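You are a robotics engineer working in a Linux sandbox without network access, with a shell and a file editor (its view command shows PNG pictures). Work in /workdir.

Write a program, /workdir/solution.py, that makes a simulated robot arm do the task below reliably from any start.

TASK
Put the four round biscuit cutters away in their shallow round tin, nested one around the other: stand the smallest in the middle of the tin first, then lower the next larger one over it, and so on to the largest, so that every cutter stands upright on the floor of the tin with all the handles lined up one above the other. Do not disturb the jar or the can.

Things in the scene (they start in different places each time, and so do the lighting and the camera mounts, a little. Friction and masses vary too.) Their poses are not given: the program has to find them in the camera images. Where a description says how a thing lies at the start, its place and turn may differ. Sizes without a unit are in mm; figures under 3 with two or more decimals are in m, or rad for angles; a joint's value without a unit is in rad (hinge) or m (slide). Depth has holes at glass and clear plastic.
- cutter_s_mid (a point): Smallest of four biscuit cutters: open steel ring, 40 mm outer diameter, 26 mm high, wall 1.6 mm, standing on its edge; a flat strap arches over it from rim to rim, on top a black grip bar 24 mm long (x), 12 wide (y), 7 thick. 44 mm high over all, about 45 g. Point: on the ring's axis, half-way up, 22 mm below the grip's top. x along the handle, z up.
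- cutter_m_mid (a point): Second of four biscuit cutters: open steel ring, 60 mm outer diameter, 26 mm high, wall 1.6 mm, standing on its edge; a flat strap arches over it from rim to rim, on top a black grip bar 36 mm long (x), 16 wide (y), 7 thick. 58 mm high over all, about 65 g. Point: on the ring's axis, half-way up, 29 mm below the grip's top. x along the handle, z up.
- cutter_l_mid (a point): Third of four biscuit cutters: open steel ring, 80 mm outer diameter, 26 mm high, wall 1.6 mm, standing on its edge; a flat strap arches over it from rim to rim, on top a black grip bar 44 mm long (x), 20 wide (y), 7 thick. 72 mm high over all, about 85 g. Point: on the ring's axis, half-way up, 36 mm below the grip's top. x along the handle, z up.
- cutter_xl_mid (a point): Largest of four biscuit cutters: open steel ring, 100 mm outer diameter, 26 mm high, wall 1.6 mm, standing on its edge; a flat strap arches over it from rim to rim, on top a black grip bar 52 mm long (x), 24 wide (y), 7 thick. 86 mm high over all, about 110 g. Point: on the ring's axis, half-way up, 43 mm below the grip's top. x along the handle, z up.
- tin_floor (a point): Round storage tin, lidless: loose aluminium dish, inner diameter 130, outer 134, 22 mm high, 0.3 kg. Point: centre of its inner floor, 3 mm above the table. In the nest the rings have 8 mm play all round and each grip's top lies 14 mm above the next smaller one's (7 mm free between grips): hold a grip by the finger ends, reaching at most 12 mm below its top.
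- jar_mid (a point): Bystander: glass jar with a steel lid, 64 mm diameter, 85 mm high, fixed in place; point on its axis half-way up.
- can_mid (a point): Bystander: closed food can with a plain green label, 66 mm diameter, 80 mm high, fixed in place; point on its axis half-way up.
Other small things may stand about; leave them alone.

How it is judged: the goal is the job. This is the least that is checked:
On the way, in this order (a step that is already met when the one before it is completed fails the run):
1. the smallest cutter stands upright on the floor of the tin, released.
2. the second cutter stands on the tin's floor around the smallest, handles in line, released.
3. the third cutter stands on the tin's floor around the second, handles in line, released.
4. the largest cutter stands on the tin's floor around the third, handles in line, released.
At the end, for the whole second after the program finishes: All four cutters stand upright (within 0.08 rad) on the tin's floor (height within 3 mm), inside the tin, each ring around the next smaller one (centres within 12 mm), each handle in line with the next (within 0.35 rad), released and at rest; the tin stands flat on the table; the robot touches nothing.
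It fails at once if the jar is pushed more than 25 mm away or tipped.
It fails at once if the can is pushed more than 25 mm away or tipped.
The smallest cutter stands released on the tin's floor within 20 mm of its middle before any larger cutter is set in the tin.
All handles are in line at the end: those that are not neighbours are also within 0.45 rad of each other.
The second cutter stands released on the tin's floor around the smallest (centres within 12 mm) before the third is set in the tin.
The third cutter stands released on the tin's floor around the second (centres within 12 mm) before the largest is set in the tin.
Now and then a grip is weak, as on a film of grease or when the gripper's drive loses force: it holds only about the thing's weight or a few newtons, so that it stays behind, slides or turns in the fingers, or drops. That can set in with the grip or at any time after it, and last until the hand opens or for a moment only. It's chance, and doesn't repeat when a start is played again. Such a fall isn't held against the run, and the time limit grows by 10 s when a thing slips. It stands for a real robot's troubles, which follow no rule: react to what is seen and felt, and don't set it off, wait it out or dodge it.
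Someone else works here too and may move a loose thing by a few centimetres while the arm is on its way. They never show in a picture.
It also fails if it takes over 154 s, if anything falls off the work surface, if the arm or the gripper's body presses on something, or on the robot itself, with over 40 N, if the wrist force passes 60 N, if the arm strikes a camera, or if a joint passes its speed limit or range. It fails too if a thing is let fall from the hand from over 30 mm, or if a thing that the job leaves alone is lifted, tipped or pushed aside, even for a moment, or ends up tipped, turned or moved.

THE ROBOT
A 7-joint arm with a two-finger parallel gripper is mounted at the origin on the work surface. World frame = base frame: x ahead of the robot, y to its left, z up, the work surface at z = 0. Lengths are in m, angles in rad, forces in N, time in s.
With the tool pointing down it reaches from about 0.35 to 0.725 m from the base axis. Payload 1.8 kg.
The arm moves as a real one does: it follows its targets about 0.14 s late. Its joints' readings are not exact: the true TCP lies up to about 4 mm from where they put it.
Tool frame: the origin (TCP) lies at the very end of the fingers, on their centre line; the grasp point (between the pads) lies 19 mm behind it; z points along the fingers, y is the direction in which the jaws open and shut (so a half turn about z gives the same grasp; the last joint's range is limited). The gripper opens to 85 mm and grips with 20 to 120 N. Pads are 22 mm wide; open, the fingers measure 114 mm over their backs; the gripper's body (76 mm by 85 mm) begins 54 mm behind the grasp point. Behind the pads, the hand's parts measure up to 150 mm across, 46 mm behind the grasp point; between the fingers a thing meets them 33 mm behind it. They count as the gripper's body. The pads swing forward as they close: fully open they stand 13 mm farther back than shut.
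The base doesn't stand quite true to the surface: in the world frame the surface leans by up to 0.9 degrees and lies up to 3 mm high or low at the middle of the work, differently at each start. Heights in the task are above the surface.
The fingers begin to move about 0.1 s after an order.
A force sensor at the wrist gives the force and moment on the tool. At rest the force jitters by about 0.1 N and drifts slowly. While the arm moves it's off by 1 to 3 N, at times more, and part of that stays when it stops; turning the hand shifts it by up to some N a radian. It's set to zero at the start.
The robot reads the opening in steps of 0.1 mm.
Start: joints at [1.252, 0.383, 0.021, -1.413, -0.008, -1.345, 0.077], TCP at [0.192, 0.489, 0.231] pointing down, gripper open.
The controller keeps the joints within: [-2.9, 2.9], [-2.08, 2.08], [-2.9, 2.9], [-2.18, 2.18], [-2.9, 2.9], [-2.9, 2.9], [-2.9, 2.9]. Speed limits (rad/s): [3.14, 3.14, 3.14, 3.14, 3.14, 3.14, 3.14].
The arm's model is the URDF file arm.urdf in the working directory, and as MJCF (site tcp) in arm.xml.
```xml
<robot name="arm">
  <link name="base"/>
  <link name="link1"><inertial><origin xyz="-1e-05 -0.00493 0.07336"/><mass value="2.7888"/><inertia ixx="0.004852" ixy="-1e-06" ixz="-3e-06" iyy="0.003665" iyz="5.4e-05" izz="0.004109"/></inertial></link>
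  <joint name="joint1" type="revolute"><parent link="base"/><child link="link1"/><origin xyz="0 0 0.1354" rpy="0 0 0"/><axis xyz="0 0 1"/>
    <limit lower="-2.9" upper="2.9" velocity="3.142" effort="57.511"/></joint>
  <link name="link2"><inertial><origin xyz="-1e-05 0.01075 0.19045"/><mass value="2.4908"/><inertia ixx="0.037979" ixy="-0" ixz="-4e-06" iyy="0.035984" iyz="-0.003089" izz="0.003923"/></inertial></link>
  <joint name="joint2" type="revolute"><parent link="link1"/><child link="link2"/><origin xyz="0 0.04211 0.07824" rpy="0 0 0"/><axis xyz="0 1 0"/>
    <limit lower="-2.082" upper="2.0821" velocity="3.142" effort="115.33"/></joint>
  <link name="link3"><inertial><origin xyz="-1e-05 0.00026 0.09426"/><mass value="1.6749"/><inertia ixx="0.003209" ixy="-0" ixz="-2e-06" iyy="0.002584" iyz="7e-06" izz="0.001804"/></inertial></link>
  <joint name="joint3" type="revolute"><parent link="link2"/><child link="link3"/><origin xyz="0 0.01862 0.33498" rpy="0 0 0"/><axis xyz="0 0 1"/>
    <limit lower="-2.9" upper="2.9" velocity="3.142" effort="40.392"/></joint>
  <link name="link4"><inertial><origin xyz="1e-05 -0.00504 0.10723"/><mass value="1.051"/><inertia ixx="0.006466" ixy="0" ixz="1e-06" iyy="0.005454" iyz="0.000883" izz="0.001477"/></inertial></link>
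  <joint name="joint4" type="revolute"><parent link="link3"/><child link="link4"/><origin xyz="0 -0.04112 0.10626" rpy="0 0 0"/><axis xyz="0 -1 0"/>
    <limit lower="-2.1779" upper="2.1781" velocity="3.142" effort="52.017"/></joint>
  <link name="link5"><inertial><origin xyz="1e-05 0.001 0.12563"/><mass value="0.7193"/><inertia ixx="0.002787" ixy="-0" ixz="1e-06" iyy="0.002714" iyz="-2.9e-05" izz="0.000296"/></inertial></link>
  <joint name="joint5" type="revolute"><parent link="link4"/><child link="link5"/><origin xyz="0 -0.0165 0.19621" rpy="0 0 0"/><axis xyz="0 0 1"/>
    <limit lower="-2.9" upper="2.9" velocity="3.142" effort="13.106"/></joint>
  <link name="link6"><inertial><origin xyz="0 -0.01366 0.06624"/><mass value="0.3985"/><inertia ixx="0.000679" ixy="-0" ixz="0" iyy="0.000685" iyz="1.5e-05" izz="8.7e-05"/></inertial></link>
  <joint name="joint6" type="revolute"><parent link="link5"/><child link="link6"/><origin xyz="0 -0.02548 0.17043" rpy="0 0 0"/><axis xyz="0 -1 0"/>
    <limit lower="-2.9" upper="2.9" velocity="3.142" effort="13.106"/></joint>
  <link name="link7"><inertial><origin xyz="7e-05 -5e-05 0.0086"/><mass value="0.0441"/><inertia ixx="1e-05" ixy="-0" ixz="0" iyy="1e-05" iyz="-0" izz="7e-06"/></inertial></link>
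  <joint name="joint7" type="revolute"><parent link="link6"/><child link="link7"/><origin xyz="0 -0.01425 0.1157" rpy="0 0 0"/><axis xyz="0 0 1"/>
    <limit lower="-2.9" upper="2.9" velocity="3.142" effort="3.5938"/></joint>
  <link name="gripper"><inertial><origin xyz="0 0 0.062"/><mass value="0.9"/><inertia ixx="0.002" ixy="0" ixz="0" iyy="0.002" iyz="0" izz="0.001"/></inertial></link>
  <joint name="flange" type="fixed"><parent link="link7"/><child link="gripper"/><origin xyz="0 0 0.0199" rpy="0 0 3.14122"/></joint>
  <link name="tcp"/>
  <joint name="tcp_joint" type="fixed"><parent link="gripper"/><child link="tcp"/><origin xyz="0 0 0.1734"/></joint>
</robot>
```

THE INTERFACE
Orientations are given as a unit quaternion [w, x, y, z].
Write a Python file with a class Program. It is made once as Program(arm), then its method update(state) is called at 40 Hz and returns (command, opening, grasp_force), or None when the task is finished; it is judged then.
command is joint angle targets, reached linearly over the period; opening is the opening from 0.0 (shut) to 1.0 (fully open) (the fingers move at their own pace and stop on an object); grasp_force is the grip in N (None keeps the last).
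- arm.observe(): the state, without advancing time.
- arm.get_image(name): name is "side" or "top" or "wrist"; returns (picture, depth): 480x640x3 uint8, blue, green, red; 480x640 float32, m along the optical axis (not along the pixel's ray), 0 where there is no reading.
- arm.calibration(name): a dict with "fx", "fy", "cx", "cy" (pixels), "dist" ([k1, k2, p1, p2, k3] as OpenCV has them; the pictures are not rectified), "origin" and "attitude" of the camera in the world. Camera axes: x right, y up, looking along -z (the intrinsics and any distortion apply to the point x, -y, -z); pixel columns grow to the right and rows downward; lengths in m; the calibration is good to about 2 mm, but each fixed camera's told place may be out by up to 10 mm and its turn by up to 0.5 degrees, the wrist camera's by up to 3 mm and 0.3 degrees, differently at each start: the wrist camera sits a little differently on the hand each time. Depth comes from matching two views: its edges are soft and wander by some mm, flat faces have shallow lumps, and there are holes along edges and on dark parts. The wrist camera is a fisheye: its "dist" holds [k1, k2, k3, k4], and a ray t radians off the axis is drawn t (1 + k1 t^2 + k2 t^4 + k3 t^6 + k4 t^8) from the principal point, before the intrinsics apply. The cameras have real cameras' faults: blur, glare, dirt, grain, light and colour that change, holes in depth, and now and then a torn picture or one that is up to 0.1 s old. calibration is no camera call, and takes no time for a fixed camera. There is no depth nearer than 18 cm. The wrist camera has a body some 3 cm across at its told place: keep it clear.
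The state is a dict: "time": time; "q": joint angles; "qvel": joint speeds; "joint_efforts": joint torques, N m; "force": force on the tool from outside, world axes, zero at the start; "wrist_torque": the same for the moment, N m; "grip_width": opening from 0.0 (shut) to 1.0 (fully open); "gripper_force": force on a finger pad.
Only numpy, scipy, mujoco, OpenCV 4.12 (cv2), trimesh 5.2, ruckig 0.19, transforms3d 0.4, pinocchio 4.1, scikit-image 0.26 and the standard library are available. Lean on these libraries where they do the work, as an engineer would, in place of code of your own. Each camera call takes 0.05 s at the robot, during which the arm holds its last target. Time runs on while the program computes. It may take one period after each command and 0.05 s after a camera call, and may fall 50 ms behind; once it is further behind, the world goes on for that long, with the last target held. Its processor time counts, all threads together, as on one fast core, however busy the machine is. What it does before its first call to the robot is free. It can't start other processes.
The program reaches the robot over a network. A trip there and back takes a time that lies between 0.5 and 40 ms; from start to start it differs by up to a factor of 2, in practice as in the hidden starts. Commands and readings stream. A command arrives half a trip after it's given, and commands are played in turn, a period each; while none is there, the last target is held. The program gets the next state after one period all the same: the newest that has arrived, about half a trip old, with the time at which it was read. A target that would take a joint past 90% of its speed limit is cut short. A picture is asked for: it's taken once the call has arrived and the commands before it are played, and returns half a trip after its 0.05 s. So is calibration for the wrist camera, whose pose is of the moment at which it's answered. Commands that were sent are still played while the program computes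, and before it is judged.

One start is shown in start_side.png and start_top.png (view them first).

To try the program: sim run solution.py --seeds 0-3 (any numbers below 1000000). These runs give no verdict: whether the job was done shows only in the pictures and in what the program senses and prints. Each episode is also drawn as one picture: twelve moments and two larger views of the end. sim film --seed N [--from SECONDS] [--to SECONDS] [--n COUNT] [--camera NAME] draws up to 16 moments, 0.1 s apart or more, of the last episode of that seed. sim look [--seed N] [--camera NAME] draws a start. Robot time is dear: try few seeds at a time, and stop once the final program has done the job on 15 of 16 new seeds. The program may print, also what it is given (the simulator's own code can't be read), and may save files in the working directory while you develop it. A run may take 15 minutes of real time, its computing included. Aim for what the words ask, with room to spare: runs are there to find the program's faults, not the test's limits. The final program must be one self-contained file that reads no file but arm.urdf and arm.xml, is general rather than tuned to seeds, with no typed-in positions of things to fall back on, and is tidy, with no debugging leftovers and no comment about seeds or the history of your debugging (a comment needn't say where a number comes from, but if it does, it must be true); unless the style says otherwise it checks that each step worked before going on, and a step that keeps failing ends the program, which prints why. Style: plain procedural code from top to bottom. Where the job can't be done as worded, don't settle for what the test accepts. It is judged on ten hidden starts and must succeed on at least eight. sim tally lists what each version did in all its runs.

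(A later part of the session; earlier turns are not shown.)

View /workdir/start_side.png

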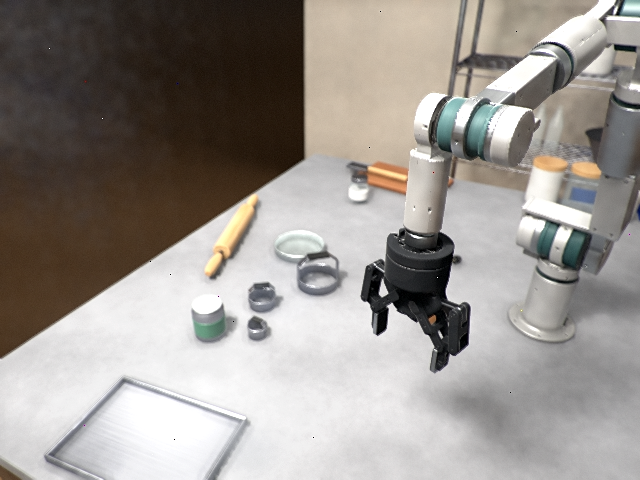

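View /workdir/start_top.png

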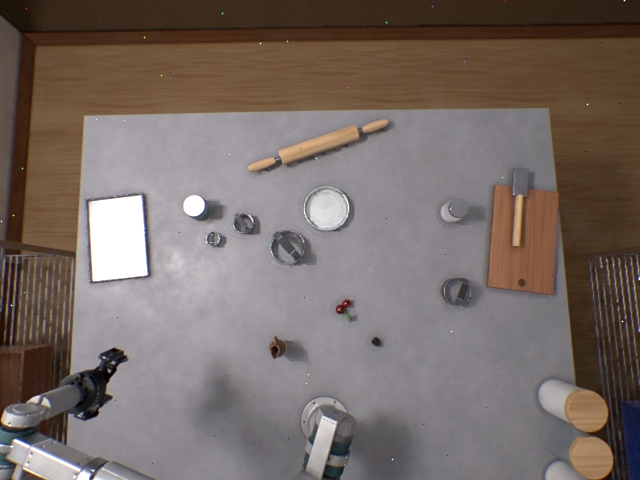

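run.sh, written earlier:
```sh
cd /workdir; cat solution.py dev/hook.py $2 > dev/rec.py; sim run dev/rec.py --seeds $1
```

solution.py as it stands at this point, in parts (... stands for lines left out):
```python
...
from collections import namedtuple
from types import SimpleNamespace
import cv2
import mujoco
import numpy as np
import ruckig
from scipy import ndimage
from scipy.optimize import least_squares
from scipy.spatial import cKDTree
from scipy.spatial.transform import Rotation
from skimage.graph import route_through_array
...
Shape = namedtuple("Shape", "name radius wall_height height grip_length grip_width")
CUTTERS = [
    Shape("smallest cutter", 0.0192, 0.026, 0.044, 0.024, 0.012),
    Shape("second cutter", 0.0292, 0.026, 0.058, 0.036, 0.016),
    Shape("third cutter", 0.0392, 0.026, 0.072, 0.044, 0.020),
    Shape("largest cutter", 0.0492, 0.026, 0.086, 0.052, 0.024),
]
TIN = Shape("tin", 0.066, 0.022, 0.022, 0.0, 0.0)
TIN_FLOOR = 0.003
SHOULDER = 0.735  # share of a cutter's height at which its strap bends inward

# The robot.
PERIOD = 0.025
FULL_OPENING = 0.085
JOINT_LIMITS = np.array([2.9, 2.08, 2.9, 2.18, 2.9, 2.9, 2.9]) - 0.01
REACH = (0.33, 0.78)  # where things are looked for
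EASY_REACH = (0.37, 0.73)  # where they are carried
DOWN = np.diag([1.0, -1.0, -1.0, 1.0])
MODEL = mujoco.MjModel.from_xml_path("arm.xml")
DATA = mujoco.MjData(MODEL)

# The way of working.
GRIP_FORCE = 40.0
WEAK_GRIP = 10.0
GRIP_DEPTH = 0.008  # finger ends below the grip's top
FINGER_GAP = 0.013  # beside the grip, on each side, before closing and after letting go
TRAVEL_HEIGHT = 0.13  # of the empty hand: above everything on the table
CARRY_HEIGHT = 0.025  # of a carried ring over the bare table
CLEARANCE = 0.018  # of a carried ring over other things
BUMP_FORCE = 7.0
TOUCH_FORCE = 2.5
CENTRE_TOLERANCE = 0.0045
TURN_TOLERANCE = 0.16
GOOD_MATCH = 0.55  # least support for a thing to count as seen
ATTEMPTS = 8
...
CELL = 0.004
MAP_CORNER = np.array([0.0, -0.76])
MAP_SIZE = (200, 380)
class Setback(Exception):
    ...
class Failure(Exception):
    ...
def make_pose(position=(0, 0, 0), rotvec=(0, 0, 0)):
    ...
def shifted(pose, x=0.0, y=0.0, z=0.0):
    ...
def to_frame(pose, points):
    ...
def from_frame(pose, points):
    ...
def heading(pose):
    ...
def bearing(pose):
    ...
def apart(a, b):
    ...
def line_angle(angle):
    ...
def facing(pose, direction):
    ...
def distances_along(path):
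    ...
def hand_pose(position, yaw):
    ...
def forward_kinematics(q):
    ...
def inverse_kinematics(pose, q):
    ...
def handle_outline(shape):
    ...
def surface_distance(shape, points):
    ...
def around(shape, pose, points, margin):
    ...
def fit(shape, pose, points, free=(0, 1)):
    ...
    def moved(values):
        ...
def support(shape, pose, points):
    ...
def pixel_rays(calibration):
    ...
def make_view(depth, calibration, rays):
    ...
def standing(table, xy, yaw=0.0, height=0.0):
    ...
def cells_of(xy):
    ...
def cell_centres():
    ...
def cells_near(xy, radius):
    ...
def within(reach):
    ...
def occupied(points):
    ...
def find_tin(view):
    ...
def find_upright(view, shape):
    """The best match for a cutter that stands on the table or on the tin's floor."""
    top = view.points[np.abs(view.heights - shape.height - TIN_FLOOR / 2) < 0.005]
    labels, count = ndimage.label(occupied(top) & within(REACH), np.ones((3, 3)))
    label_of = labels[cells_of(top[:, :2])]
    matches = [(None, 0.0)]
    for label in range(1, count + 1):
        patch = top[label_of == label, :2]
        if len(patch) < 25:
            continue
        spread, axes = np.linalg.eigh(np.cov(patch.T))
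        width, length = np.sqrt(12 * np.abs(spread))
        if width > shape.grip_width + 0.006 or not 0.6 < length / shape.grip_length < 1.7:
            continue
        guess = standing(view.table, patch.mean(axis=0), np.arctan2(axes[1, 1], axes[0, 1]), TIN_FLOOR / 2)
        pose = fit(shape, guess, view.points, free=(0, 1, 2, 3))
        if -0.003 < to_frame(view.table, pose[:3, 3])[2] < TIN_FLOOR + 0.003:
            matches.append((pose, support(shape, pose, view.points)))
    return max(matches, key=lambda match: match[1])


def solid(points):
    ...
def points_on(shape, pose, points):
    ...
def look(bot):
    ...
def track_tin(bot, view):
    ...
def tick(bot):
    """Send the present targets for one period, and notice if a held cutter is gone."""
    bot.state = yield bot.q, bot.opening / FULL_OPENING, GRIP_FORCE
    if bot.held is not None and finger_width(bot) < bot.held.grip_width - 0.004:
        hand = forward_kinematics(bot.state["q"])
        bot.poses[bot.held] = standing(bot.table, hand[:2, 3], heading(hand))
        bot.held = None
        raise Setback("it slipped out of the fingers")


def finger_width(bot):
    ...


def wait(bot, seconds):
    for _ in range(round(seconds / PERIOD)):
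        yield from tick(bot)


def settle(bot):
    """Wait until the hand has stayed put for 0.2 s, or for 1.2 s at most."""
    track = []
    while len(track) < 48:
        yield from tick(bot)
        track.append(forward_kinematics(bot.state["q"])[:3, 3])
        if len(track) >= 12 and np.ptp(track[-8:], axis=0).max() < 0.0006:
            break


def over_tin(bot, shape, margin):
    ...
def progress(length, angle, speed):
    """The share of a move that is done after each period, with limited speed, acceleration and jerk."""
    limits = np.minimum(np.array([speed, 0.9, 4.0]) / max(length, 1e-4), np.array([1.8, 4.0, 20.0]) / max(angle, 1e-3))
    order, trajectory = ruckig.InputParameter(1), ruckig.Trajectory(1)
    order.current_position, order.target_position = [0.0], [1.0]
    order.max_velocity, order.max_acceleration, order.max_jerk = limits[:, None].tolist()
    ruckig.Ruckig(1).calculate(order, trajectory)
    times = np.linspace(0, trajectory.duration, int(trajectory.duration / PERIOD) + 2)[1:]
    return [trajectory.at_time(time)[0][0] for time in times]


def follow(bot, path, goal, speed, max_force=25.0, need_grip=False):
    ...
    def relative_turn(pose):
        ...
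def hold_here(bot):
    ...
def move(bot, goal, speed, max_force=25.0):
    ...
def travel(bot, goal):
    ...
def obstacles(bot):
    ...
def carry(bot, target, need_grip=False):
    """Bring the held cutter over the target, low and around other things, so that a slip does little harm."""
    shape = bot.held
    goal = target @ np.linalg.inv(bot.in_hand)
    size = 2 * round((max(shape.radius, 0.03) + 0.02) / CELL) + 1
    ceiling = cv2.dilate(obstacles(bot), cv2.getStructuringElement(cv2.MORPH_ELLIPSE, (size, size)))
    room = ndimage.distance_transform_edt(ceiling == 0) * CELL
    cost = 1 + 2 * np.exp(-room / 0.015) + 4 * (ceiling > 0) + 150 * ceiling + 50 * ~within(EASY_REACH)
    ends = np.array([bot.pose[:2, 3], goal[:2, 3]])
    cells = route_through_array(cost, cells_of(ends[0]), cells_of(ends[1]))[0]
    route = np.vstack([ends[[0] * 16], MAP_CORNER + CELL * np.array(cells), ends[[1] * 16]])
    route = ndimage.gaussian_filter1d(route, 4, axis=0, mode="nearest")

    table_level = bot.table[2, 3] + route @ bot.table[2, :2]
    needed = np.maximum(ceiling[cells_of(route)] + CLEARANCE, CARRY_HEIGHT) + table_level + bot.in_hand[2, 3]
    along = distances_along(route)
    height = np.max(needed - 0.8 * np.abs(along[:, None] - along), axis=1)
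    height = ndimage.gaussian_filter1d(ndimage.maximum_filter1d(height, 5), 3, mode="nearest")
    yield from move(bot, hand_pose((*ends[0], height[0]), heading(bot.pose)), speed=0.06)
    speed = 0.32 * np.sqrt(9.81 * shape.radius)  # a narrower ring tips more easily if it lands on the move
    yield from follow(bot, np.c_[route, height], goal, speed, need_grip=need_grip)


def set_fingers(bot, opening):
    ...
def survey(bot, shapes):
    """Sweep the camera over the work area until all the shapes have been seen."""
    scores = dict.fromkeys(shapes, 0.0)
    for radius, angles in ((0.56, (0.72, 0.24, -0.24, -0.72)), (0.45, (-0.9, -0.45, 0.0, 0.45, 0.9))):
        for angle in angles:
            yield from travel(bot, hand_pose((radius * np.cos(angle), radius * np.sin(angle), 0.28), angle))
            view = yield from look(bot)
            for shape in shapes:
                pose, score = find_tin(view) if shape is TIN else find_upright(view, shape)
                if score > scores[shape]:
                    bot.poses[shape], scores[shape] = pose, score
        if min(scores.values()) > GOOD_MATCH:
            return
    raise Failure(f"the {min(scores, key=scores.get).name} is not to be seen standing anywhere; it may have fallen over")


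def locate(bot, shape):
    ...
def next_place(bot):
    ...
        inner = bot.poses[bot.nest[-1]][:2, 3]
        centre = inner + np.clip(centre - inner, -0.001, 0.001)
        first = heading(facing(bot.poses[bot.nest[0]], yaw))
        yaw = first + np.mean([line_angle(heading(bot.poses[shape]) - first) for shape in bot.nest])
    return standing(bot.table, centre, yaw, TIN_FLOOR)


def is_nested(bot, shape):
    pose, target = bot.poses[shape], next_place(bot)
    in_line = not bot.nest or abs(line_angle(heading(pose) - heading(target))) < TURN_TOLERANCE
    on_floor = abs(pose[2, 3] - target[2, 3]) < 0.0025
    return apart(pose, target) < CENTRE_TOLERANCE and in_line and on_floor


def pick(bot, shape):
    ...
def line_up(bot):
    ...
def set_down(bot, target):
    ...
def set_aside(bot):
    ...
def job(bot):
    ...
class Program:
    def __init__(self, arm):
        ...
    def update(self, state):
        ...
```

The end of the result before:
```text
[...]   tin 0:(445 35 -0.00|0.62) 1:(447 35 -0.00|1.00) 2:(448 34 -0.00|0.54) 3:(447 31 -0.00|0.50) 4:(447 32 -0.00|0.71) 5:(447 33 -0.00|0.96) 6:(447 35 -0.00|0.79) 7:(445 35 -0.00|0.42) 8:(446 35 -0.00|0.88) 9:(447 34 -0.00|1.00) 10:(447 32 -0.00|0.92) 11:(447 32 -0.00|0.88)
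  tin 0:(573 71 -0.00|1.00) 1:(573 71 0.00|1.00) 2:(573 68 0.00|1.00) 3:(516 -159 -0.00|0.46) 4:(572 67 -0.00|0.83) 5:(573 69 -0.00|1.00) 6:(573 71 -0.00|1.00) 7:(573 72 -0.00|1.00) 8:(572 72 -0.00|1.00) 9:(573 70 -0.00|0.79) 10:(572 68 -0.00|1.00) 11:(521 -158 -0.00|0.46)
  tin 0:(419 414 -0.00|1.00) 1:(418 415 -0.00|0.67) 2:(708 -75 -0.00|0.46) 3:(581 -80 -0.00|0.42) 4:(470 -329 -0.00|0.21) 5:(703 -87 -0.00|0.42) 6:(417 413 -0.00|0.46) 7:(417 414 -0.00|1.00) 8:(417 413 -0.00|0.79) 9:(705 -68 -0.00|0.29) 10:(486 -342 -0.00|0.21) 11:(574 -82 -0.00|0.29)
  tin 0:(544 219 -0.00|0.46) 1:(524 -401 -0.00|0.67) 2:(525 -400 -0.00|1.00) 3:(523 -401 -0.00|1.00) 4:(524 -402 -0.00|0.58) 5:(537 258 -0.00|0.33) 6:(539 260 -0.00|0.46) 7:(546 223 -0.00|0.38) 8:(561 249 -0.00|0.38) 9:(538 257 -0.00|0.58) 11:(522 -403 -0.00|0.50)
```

```bash
cd /workdir; python - <<'E'
s=open('solution.py').read()
def rep(a,b):
    global s
    assert s.count(a)==1,a
    s=s.replace(a,b)
s=s[:s.index('def wait(')]+s[s.index('def settle('):]
rep("< bot.held.grip_width - 0.004:","< bot.held.grip_width / 2:")
rep('''    raise Failure(f"the {min(scores, key=scores.get).name} is not to be seen standing anywhere; it may have fallen over")''','''    missing = min(scores, key=scores.get)
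    raise Failure(f"the {missing.name} is not to be seen standing anywhere; it may have fallen over")''')
rep('''    limits = np.minimum(np.array([speed, 0.9, 4.0]) / max(length, 1e-4), np.array([1.8, 4.0, 20.0]) / max(angle, 1e-3))
''','''    limits = np.minimum(np.array([speed, ACCELERATION, JERK]) / max(length, 1e-4), TURN_LIMITS / max(angle, 1e-3))
''')
rep("DOWN = np.diag","ACCELERATION, JERK = 0.9, 4.0\nTURN_LIMITS = np.array([1.8, 4.0, 20.0])  # the hand's turning speed, acceleration and jerk\nDOWN = np.diag")
rep("def is_nested(bot, shape):\n",'def is_nested(bot, shape):\n    """Whether the cutter, as last measured, stands where the next one belongs."""\n')
rep("        if len(patch) < 25:\n            continue\n","        if len(patch) < 25:\n            continue\n")
rep('''on the tin's floor."""
    top =''','''on the tin's floor.

    Each patch at the grip's height and of about the grip's size is tried.
    """
    top =''')
rep("    table_level = ","    # Ramp up and down so as to clear whatever lies under the route.\n    table_level = ")
open('solution.py','w').write(s)
E
cat > dev/tinmove.py <<'E'
_pk=pick
def pick(bot,shape):
    yield from _pk(bot,shape)
    a=np.random.uniform(0,6.28)
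    for s in [TIN]+bot.nest: bot.poses[s]=shifted(bot.poses[s],.03*np.cos(a),.03*np.sin(a))
E
bash dev/run.sh 50-51 dev/tinmove.py
```

```text
seed 50: ran (68.53 s, 1.3 s of it while the program computed)
  peaks (forces smoothed over 0.04 s; joint_speed as a share of its limit): {'wrist_N': 3.61, 'joint_speed': 0.58}
  printed:
        smallest cutter off mm [ 0.3 -0.7 -0.1] yaw 0.02 tin [ 0.3 -0.7] True
    22.5 s: the smallest cutter is in place.
        second cutter off mm [ 0.7  0.5 -0.1] yaw 0.00 tin [0.7 0.5] True
    37.2 s: the second cutter is in place.
        third cutter off mm [ 0.3 -0.4 -0.3] yaw 0.00 tin [ 0.3 -0.4] True
    52.3 s: the third cutter is in place.
        largest cutter off mm [ 0.3  0.8 -0.2] yaw 0.01 tin [0.3 0.8] True
    67.0 s: the largest cutter is in place.
    data/r_20562_471.pkl
seed 51: ran (75.81 s, 1.19 s of it while the program computed)
  peaks (forces smoothed over 0.04 s; joint_speed as a share of its limit): {'wrist_N': 3.78, 'joint_speed': 0.3}
  printed:
        smallest cutter off mm [ 0.7  0.6 -0.4] yaw -0.07 tin [0.7 0.6] True
    23.2 s: the smallest cutter is in place.
        second cutter off mm [ 1.   0.4 -0.3] yaw 0.04 tin [1.  0.4] True
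    37.2 s: the second cutter is in place.
        third cutter off mm [ 0.3  1.1 -0.3] yaw 0.03 tin [0.3 1.1] True
    55.6 s: the third cutter is in place.
        largest cutter off mm [-0.6 -0.3 -0.2] yaw -0.01 tin [-0.6 -0.2] True
    74.3 s: the largest cutter is in place.
    data/r_20588_958.pkl
seed 50 drawn, picture: /workdir/pics/film_42_50.png
seed 51 drawn, picture: /workdir/pics/film_42_51.png
2 run
```

```bash
cd /workdir; sim run solution.py --seeds 1000-1015 | tee dev/final.txt | grep -v "drawn"; python - <<'E'
import cv2,glob,numpy as np,re
t=open('/workdir/dev/final.txt').read()
f=re.findall(r'picture: (\S+)',t); W=[];T=[]
for p in f:
    im=cv2.imread(p); w=im[675:,:600][60:360,130:450].copy(); cv2.putText(w,p[-8:-4],(5,20),0,.6,(0,255,255),2); W.append(cv2.resize(w,None,fx=1.4,fy=1.4)); T.append(im[675:,600:][70:400,50:560])
g=lambda L:np.vstack([np.hstack(L[i:i+4]) for i in range(0,16,4)])
cv2.imwrite('/workdir/dev/a.png',g(W)); cv2.imwrite('/workdir/dev/b.png',g(T))
E
```

View /workdir/dev/a.png

View /workdir/dev/b.png

```text
seed 1000: ran (74.83 s, 0.8 s of it while the program computed)
  peaks (forces smoothed over 0.04 s; joint_speed as a share of its limit): {'wrist_N': 4.54, 'joint_speed': 0.31}; upsets: ['cutter_s was moved 30 mm at 9.5 s']
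  printed:
    26.1 s: the smallest cutter is in place.
    32.0 s: trouble with the second cutter: it slipped out of the fingers.
    46.9 s: the second cutter is in place.
    60.4 s: the third cutter is in place.
    73.5 s: the largest cutter is in place.
seed 1001: ran (63.48 s, 1.18 s of it while the program computed)
  peaks (forces smoothed over 0.04 s; joint_speed as a share of its limit): {'wrist_N': 4.44, 'joint_speed': 0.56}; upsets: ['cutter_s was moved 31 mm at 9.9 s']
  printed:
    22.7 s: the smallest cutter is in place.
    35.4 s: the second cutter is in place.
    48.0 s: the third cutter is in place.
    62.0 s: the largest cutter is in place.
seed 1002: ran (68.63 s, 1.27 s of it while the program computed)
  peaks (forces smoothed over 0.04 s; joint_speed as a share of its limit): {'wrist_N': 3.34, 'joint_speed': 0.41}
  printed:
    23.1 s: the smallest cutter is in place.
    36.6 s: the second cutter is in place.
    41.7 s: trouble with the third cutter: it slipped out of the fingers.
    54.2 s: the third cutter is in place.
    67.2 s: the largest cutter is in place.
seed 1003: ran (67.77 s, 1.21 s of it while the program computed)
  peaks (forces smoothed over 0.04 s; joint_speed as a share of its limit): {'wrist_N': 3.36, 'joint_speed': 0.33}; upsets: ['cutter_s was moved 34 mm at 9.9 s']
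  printed:
    23.2 s: the smallest cutter is in place.
    39.9 s: the second cutter is in place.
    53.9 s: the third cutter is in place.
    66.3 s: the largest cutter is in place.
seed 1004: ran (75.37 s, 1.27 s of it while the program computed)
  peaks (forces smoothed over 0.04 s; joint_speed as a share of its limit): {'wrist_N': 3.59, 'joint_speed': 0.31}; upsets: ['cutter_s was moved 32 mm at 10.4 s']
  printed:
    27.0 s: the smallest cutter is in place.
    41.7 s: the second cutter is in place.
    54.6 s: the third cutter is in place.
    59.8 s: trouble with the largest cutter: it slipped out of the fingers.
    73.9 s: the largest cutter is in place.
seed 1005: ran (66.52 s, 1.34 s of it while the program computed)
  peaks (forces smoothed over 0.04 s; joint_speed as a share of its limit): {'wrist_N': 4.58, 'joint_speed': 0.29}
  printed:
    24.4 s: the smallest cutter is in place.
    39.9 s: the second cutter is in place.
    52.4 s: the third cutter is in place.
    65.1 s: the largest cutter is in place.
seed 1006: ran (83.83 s, 1.07 s of it while the program computed)
  peaks (forces smoothed over 0.04 s; joint_speed as a share of its limit): {'wrist_N': 5.8, 'joint_speed': 0.57}; upsets: ['cutter_s was moved 27 mm at 10.0 s']
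  printed:
    25.5 s: the smallest cutter is in place.
    42.0 s: the second cutter is in place.
    55.8 s: the third cutter is in place.
    62.2 s: trouble with the largest cutter: the grip went weak.
    69.9 s: trouble with the largest cutter: it slipped out of the fingers.
    82.4 s: the largest cutter is in place.
seed 1007: ran (64.96 s, 1.25 s of it while the program computed)
  peaks (forces smoothed over 0.04 s; joint_speed as a share of its limit): {'wrist_N': 3.44, 'joint_speed': 0.57}; upsets: ['cutter_s was moved 19 mm at 5.0 s']
  printed:
    22.8 s: the smallest cutter is in place.
    36.2 s: the second cutter is in place.
    50.6 s: the third cutter is in place.
    63.5 s: the largest cutter is in place.
seed 1008: ran (69.41 s, 1.13 s of it while the program computed)
  peaks (forces smoothed over 0.04 s; joint_speed as a share of its limit): {'wrist_N': 4.39, 'joint_speed': 0.32}; upsets: ['cutter_s was moved 19 mm at 9.6 s']
  printed:
    26.2 s: the smallest cutter is in place.
    42.5 s: the second cutter is in place.
    55.8 s: the third cutter is in place.
    68.0 s: the largest cutter is in place.
seed 1009: ran (62.87 s, 0.97 s of it while the program computed)
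  peaks (forces smoothed over 0.04 s; joint_speed as a share of its limit): {'wrist_N': 3.45, 'joint_speed': 0.58}; upsets: ['cutter_s was moved 32 mm at 9.6 s']
  printed:
    22.8 s: the smallest cutter is in place.
    35.2 s: the second cutter is in place.
    48.2 s: the third cutter is in place.
    61.4 s: the largest cutter is in place.
seed 1010: ran (64.32 s, 1.12 s of it while the program computed)
  peaks (forces smoothed over 0.04 s; joint_speed as a share of its limit): {'wrist_N': 4.15, 'joint_speed': 0.37}
  printed:
    20.6 s: the smallest cutter is in place.
    34.2 s: the second cutter is in place.
    49.6 s: the third cutter is in place.
    62.9 s: the largest cutter is in place.
seed 1011: ran (71.38 s, 1.24 s of it while the program computed)
  peaks (forces smoothed over 0.04 s; joint_speed as a share of its limit): {'wrist_N': 5.19, 'joint_speed': 0.47}; upsets: ['cutter_s was moved 32 mm at 10.3 s']
  printed:
    16.0 s: trouble with the smallest cutter: the grip went weak.
    31.3 s: the smallest cutter is in place.
    43.8 s: the second cutter is in place.
    57.0 s: the third cutter is in place.
    69.9 s: the largest cutter is in place.
seed 1012: ran (65.98 s, 1.05 s of it while the program computed)
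  peaks (forces smoothed over 0.04 s; joint_speed as a share of its limit): {'wrist_N': 3.88, 'joint_speed': 0.52}
  printed:
    23.5 s: the smallest cutter is in place.
    35.9 s: the second cutter is in place.
    49.4 s: the third cutter is in place.
    64.5 s: the largest cutter is in place.
seed 1013: ran (75.58 s, 1.26 s of it while the program computed)
  peaks (forces smoothed over 0.04 s; joint_speed as a share of its limit): {'wrist_N': 4.11, 'joint_speed': 0.44}; upsets: ['cutter_s was moved 30 mm at 10.2 s']
  printed:
    15.3 s: trouble with the smallest cutter: it slipped out of the fingers.
    20.7 s: trouble with the smallest cutter: it slipped out of the fingers.
    33.7 s: the smallest cutter is in place.
    47.6 s: the second cutter is in place.
    61.7 s: the third cutter is in place.
    74.1 s: the largest cutter is in place.
seed 1014: ran (68.74 s, 1.37 s of it while the program computed)
  peaks (forces smoothed over 0.04 s; joint_speed as a share of its limit): {'wrist_N': 3.25, 'joint_speed': 0.3}
  printed:
    25.8 s: the smallest cutter is in place.
    40.4 s: the second cutter is in place.
    54.4 s: the third cutter is in place.
    67.3 s: the largest cutter is in place.
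seed 1015: ran (65.63 s, 1.27 s of it while the program computed)
  peaks (forces smoothed over 0.04 s; joint_speed as a share of its limit): {'wrist_N': 4.28, 'joint_speed': 0.34}; upsets: ['cutter_s was moved 29 mm at 10.3 s']
  printed:
    22.8 s: the smallest cutter is in place.
    37.8 s: the second cutter is in place.
    50.6 s: the third cutter is in place.
    64.2 s: the largest cutter is in place.
16 run
```

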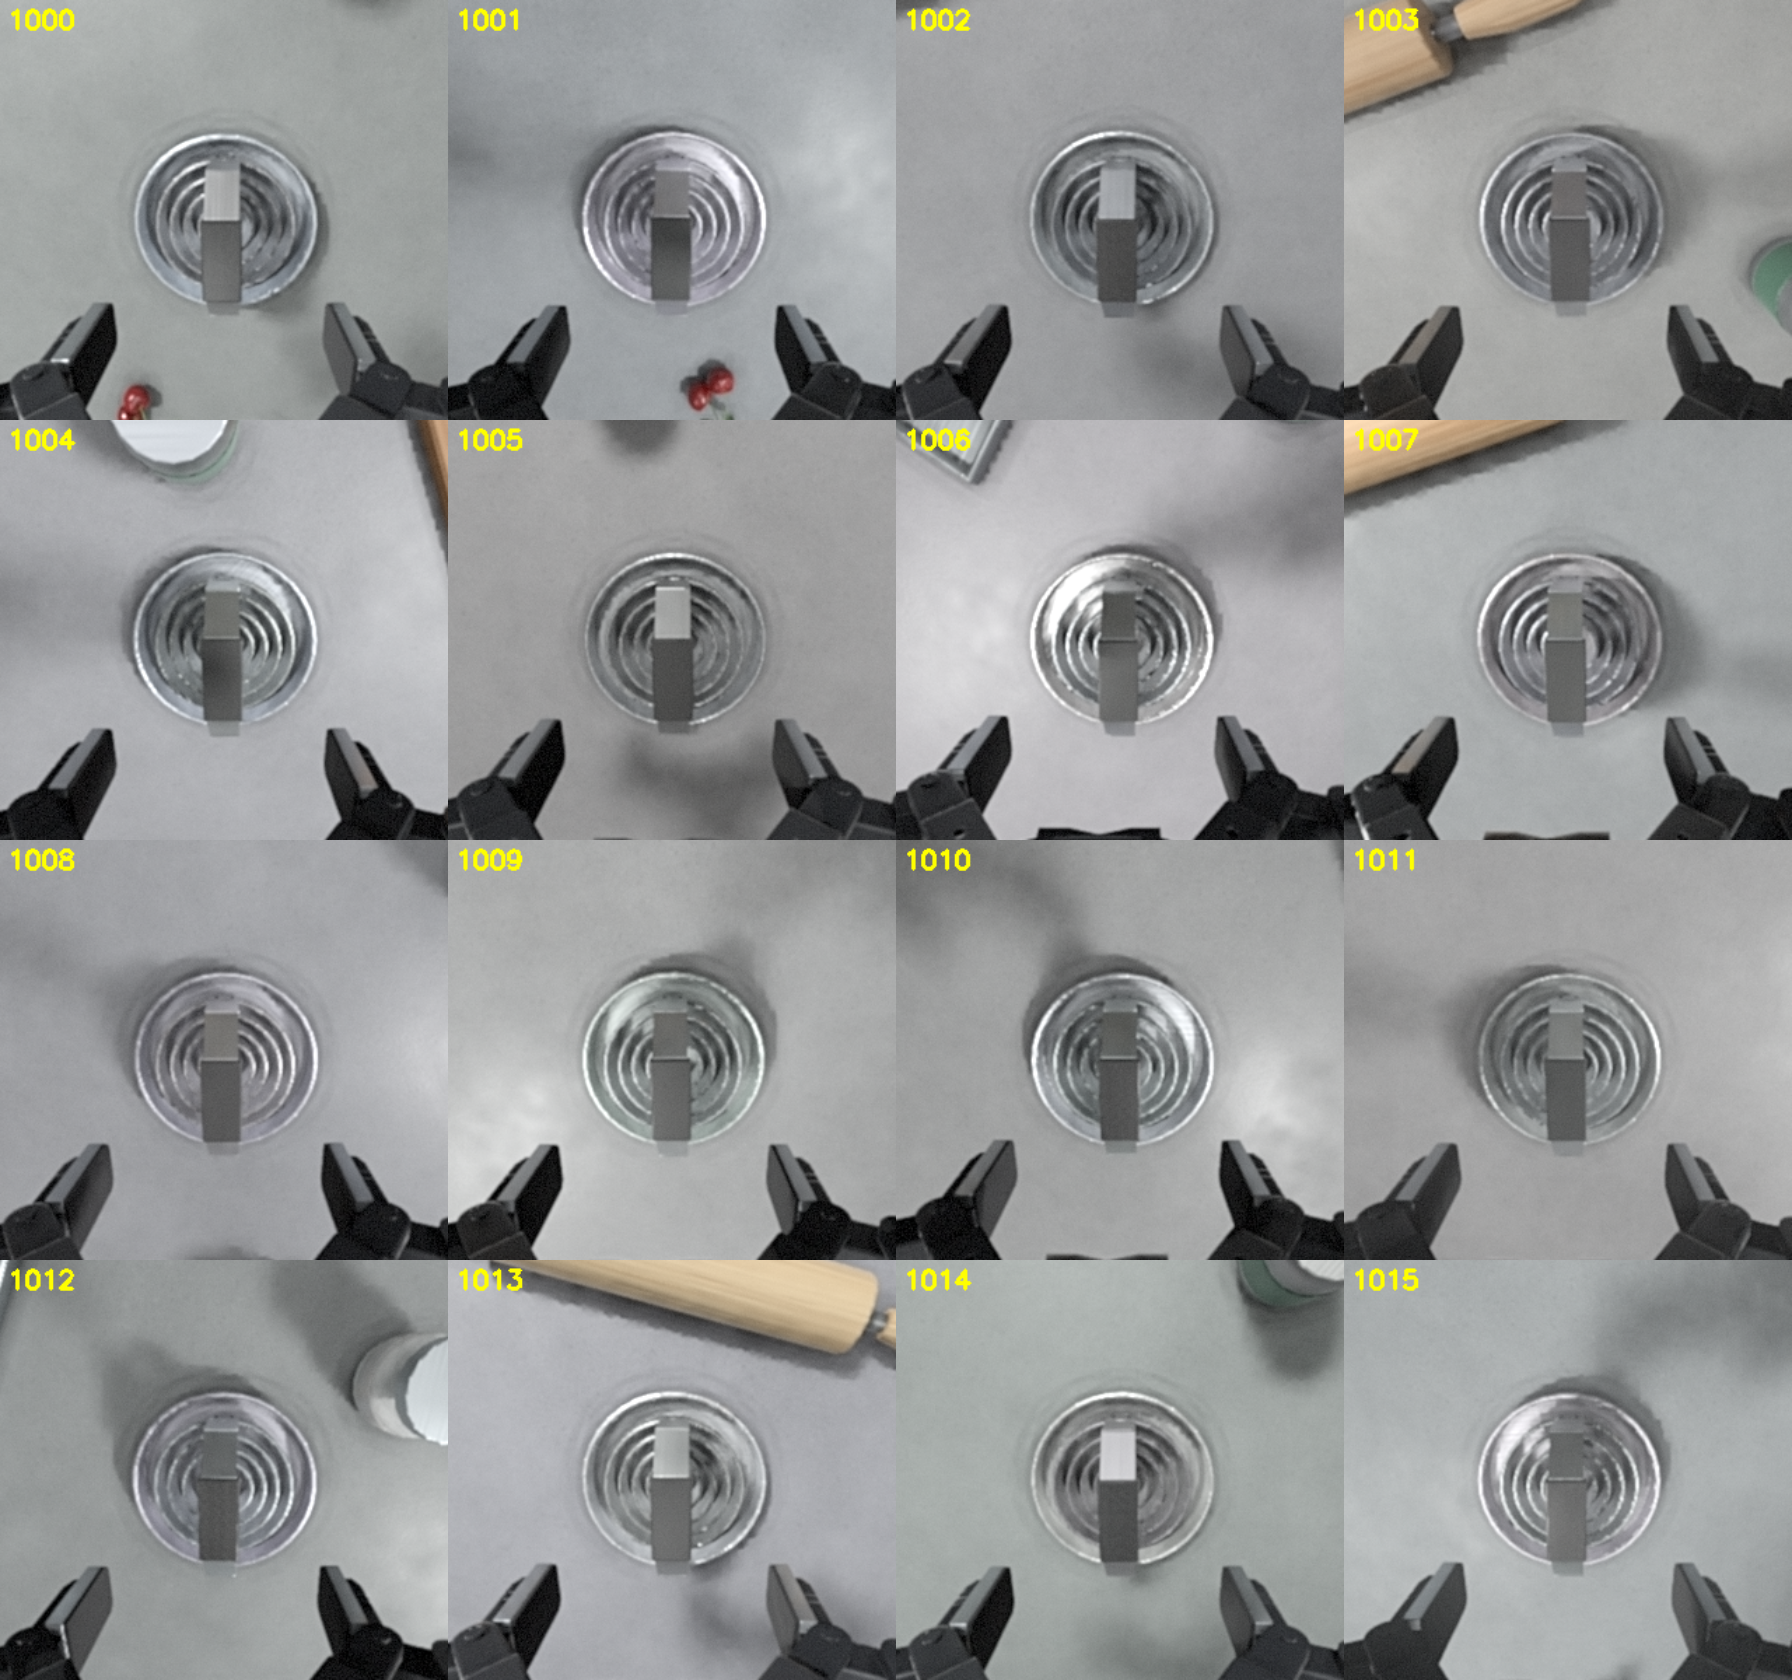

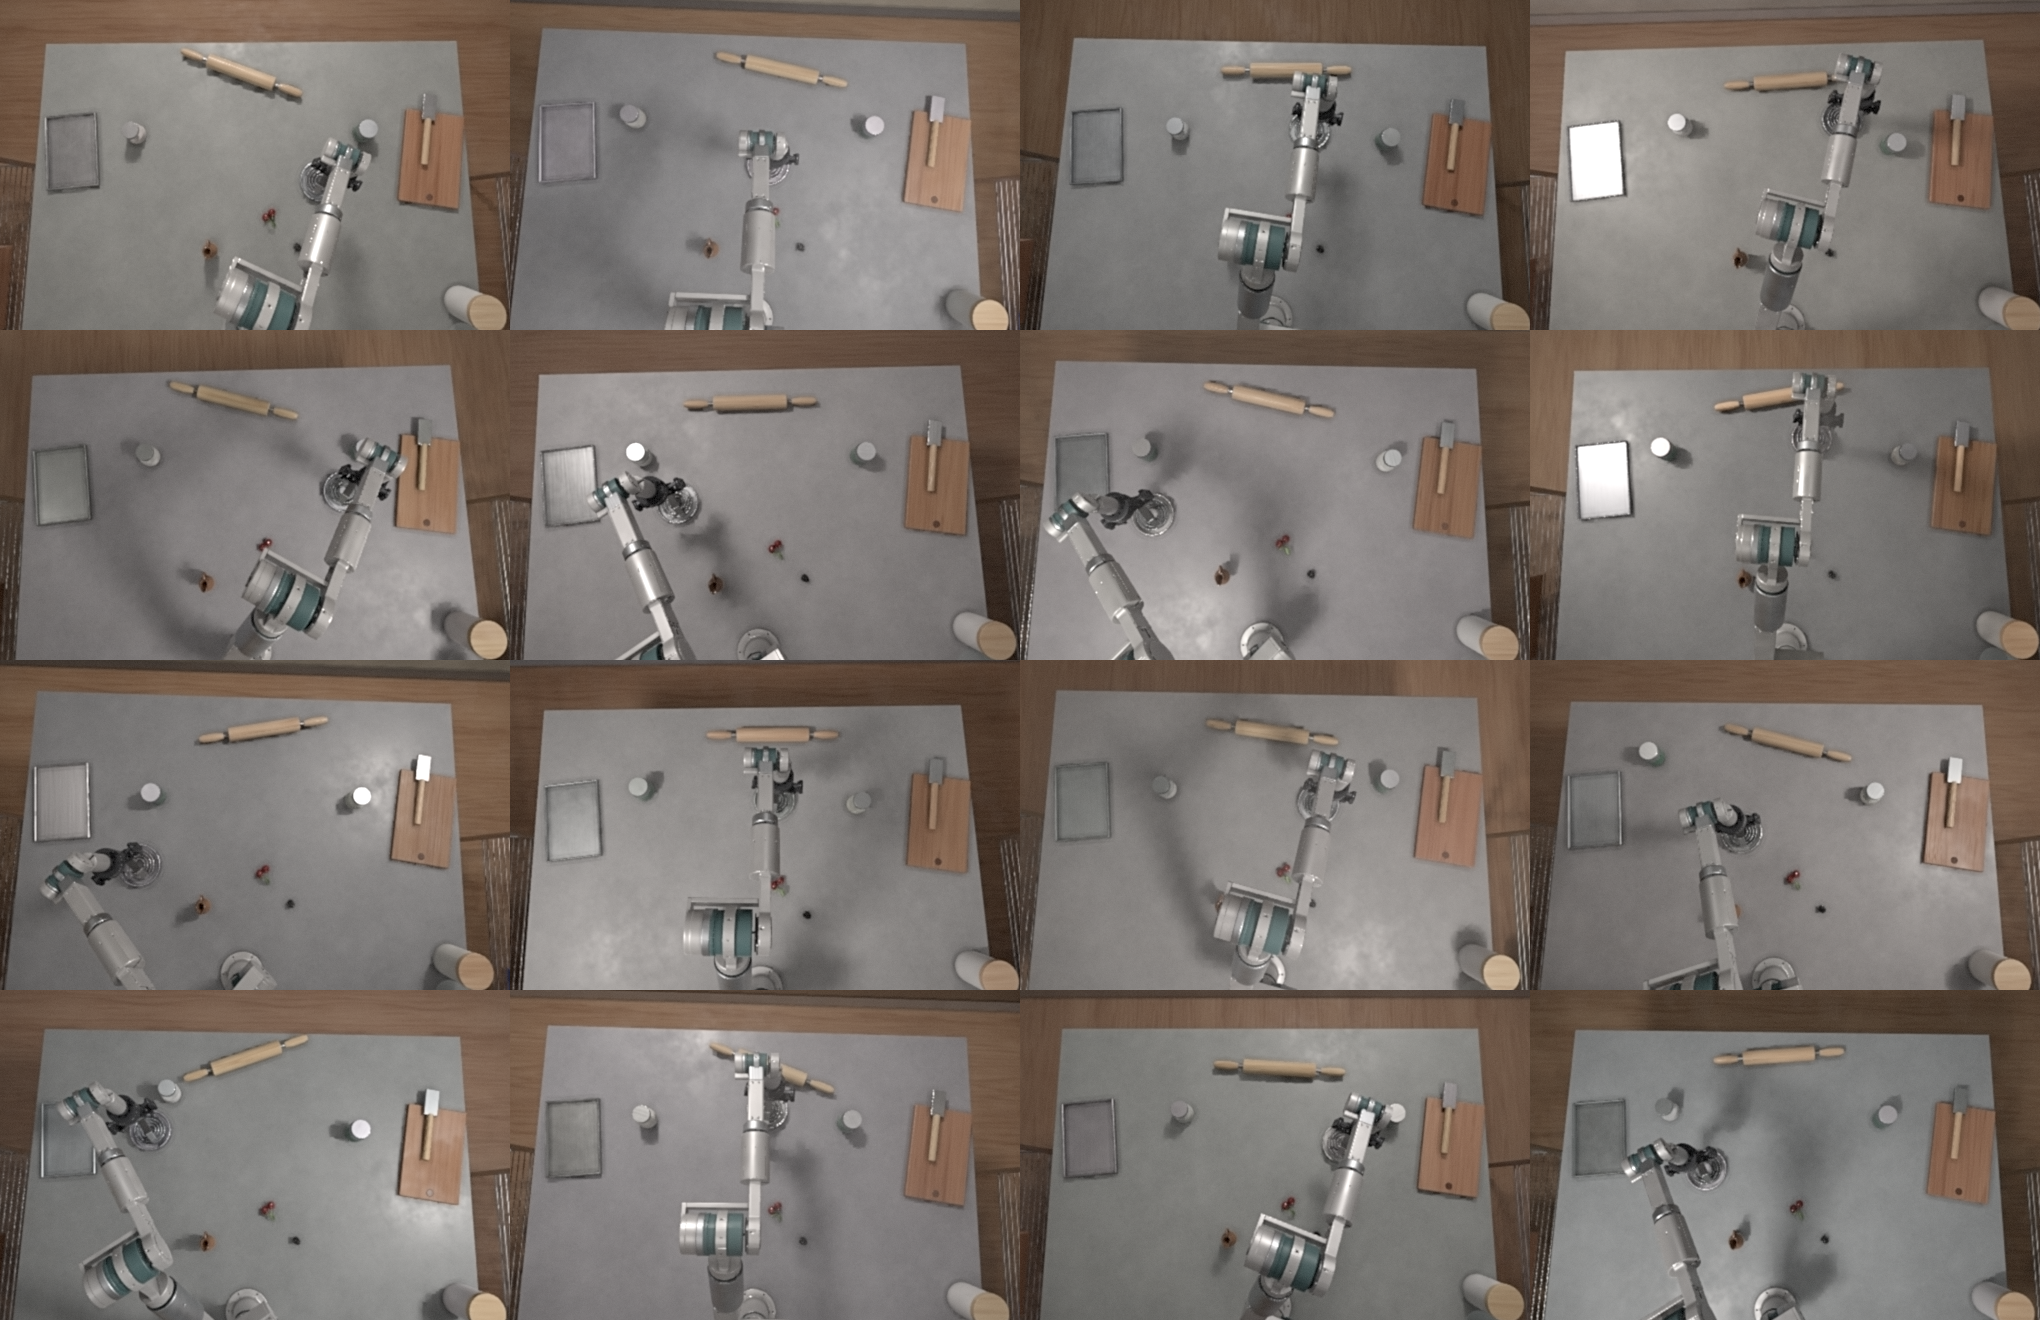

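```bash
cd /workdir; sim tally | tail -20; grep -n -i "seed\|debug\|pickle" solution.py; wc -l solution.py
```

```text
version 1, dev/grab0.py: 2 runs, on seeds 0-1; peak wrist force 0 N, highest fall 0 mm, largest shift of a thing to be left alone 0 mm
version 2, dev/survey.py: 4 runs, on seeds 2-5; peak wrist force 3 N, highest fall 0 mm, largest shift of a thing to be left alone 0 mm
version 3, dev/rec.py: 2 runs, on seeds 2-3; peak wrist force 4 N, highest fall 0 mm, largest shift of a thing to be left alone 0 mm
version 4, dev/rec.py: 8 runs, on seeds 10-17; peak wrist force 6 N, highest fall 0 mm, largest shift of a thing to be left alone 0 mm
version 5, dev/rec.py: 4 runs, on seeds 20-23; peak wrist force 9 N, highest fall 35 mm, largest shift of a thing to be left alone 0 mm
version 6, dev/rec.py: 6 runs, on seeds 24-29; peak wrist force 4 N, highest fall 41 mm, largest shift of a thing to be left alone 0 mm
version 7, dev/rec.py: 4 runs, on seeds 30-33; peak wrist force 4 N, highest fall 27 mm, largest shift of a thing to be left alone 0 mm
version 8, dev/rec.py: 4 runs, on seeds 2-3,11,31; peak wrist force 5 N, highest fall 31 mm, largest shift of a thing to be left alone 0 mm
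version 9, dev/rec.py: 6 runs, on seeds 40-45; peak wrist force 4 N, highest fall 67 mm, largest shift of a thing to be left alone 0 mm
version 10, dev/rec.py: 2 runs, on seeds 50-51; peak wrist force 4 N, highest fall 0 mm, largest shift of a thing to be left alone 0 mm
version 11, solution.py as it stands: 16 runs, on seeds 1000-1015; peak wrist force 6 N, highest fall 0 mm, largest shift of a thing to be left alone 0 mm
691 solution.py
```

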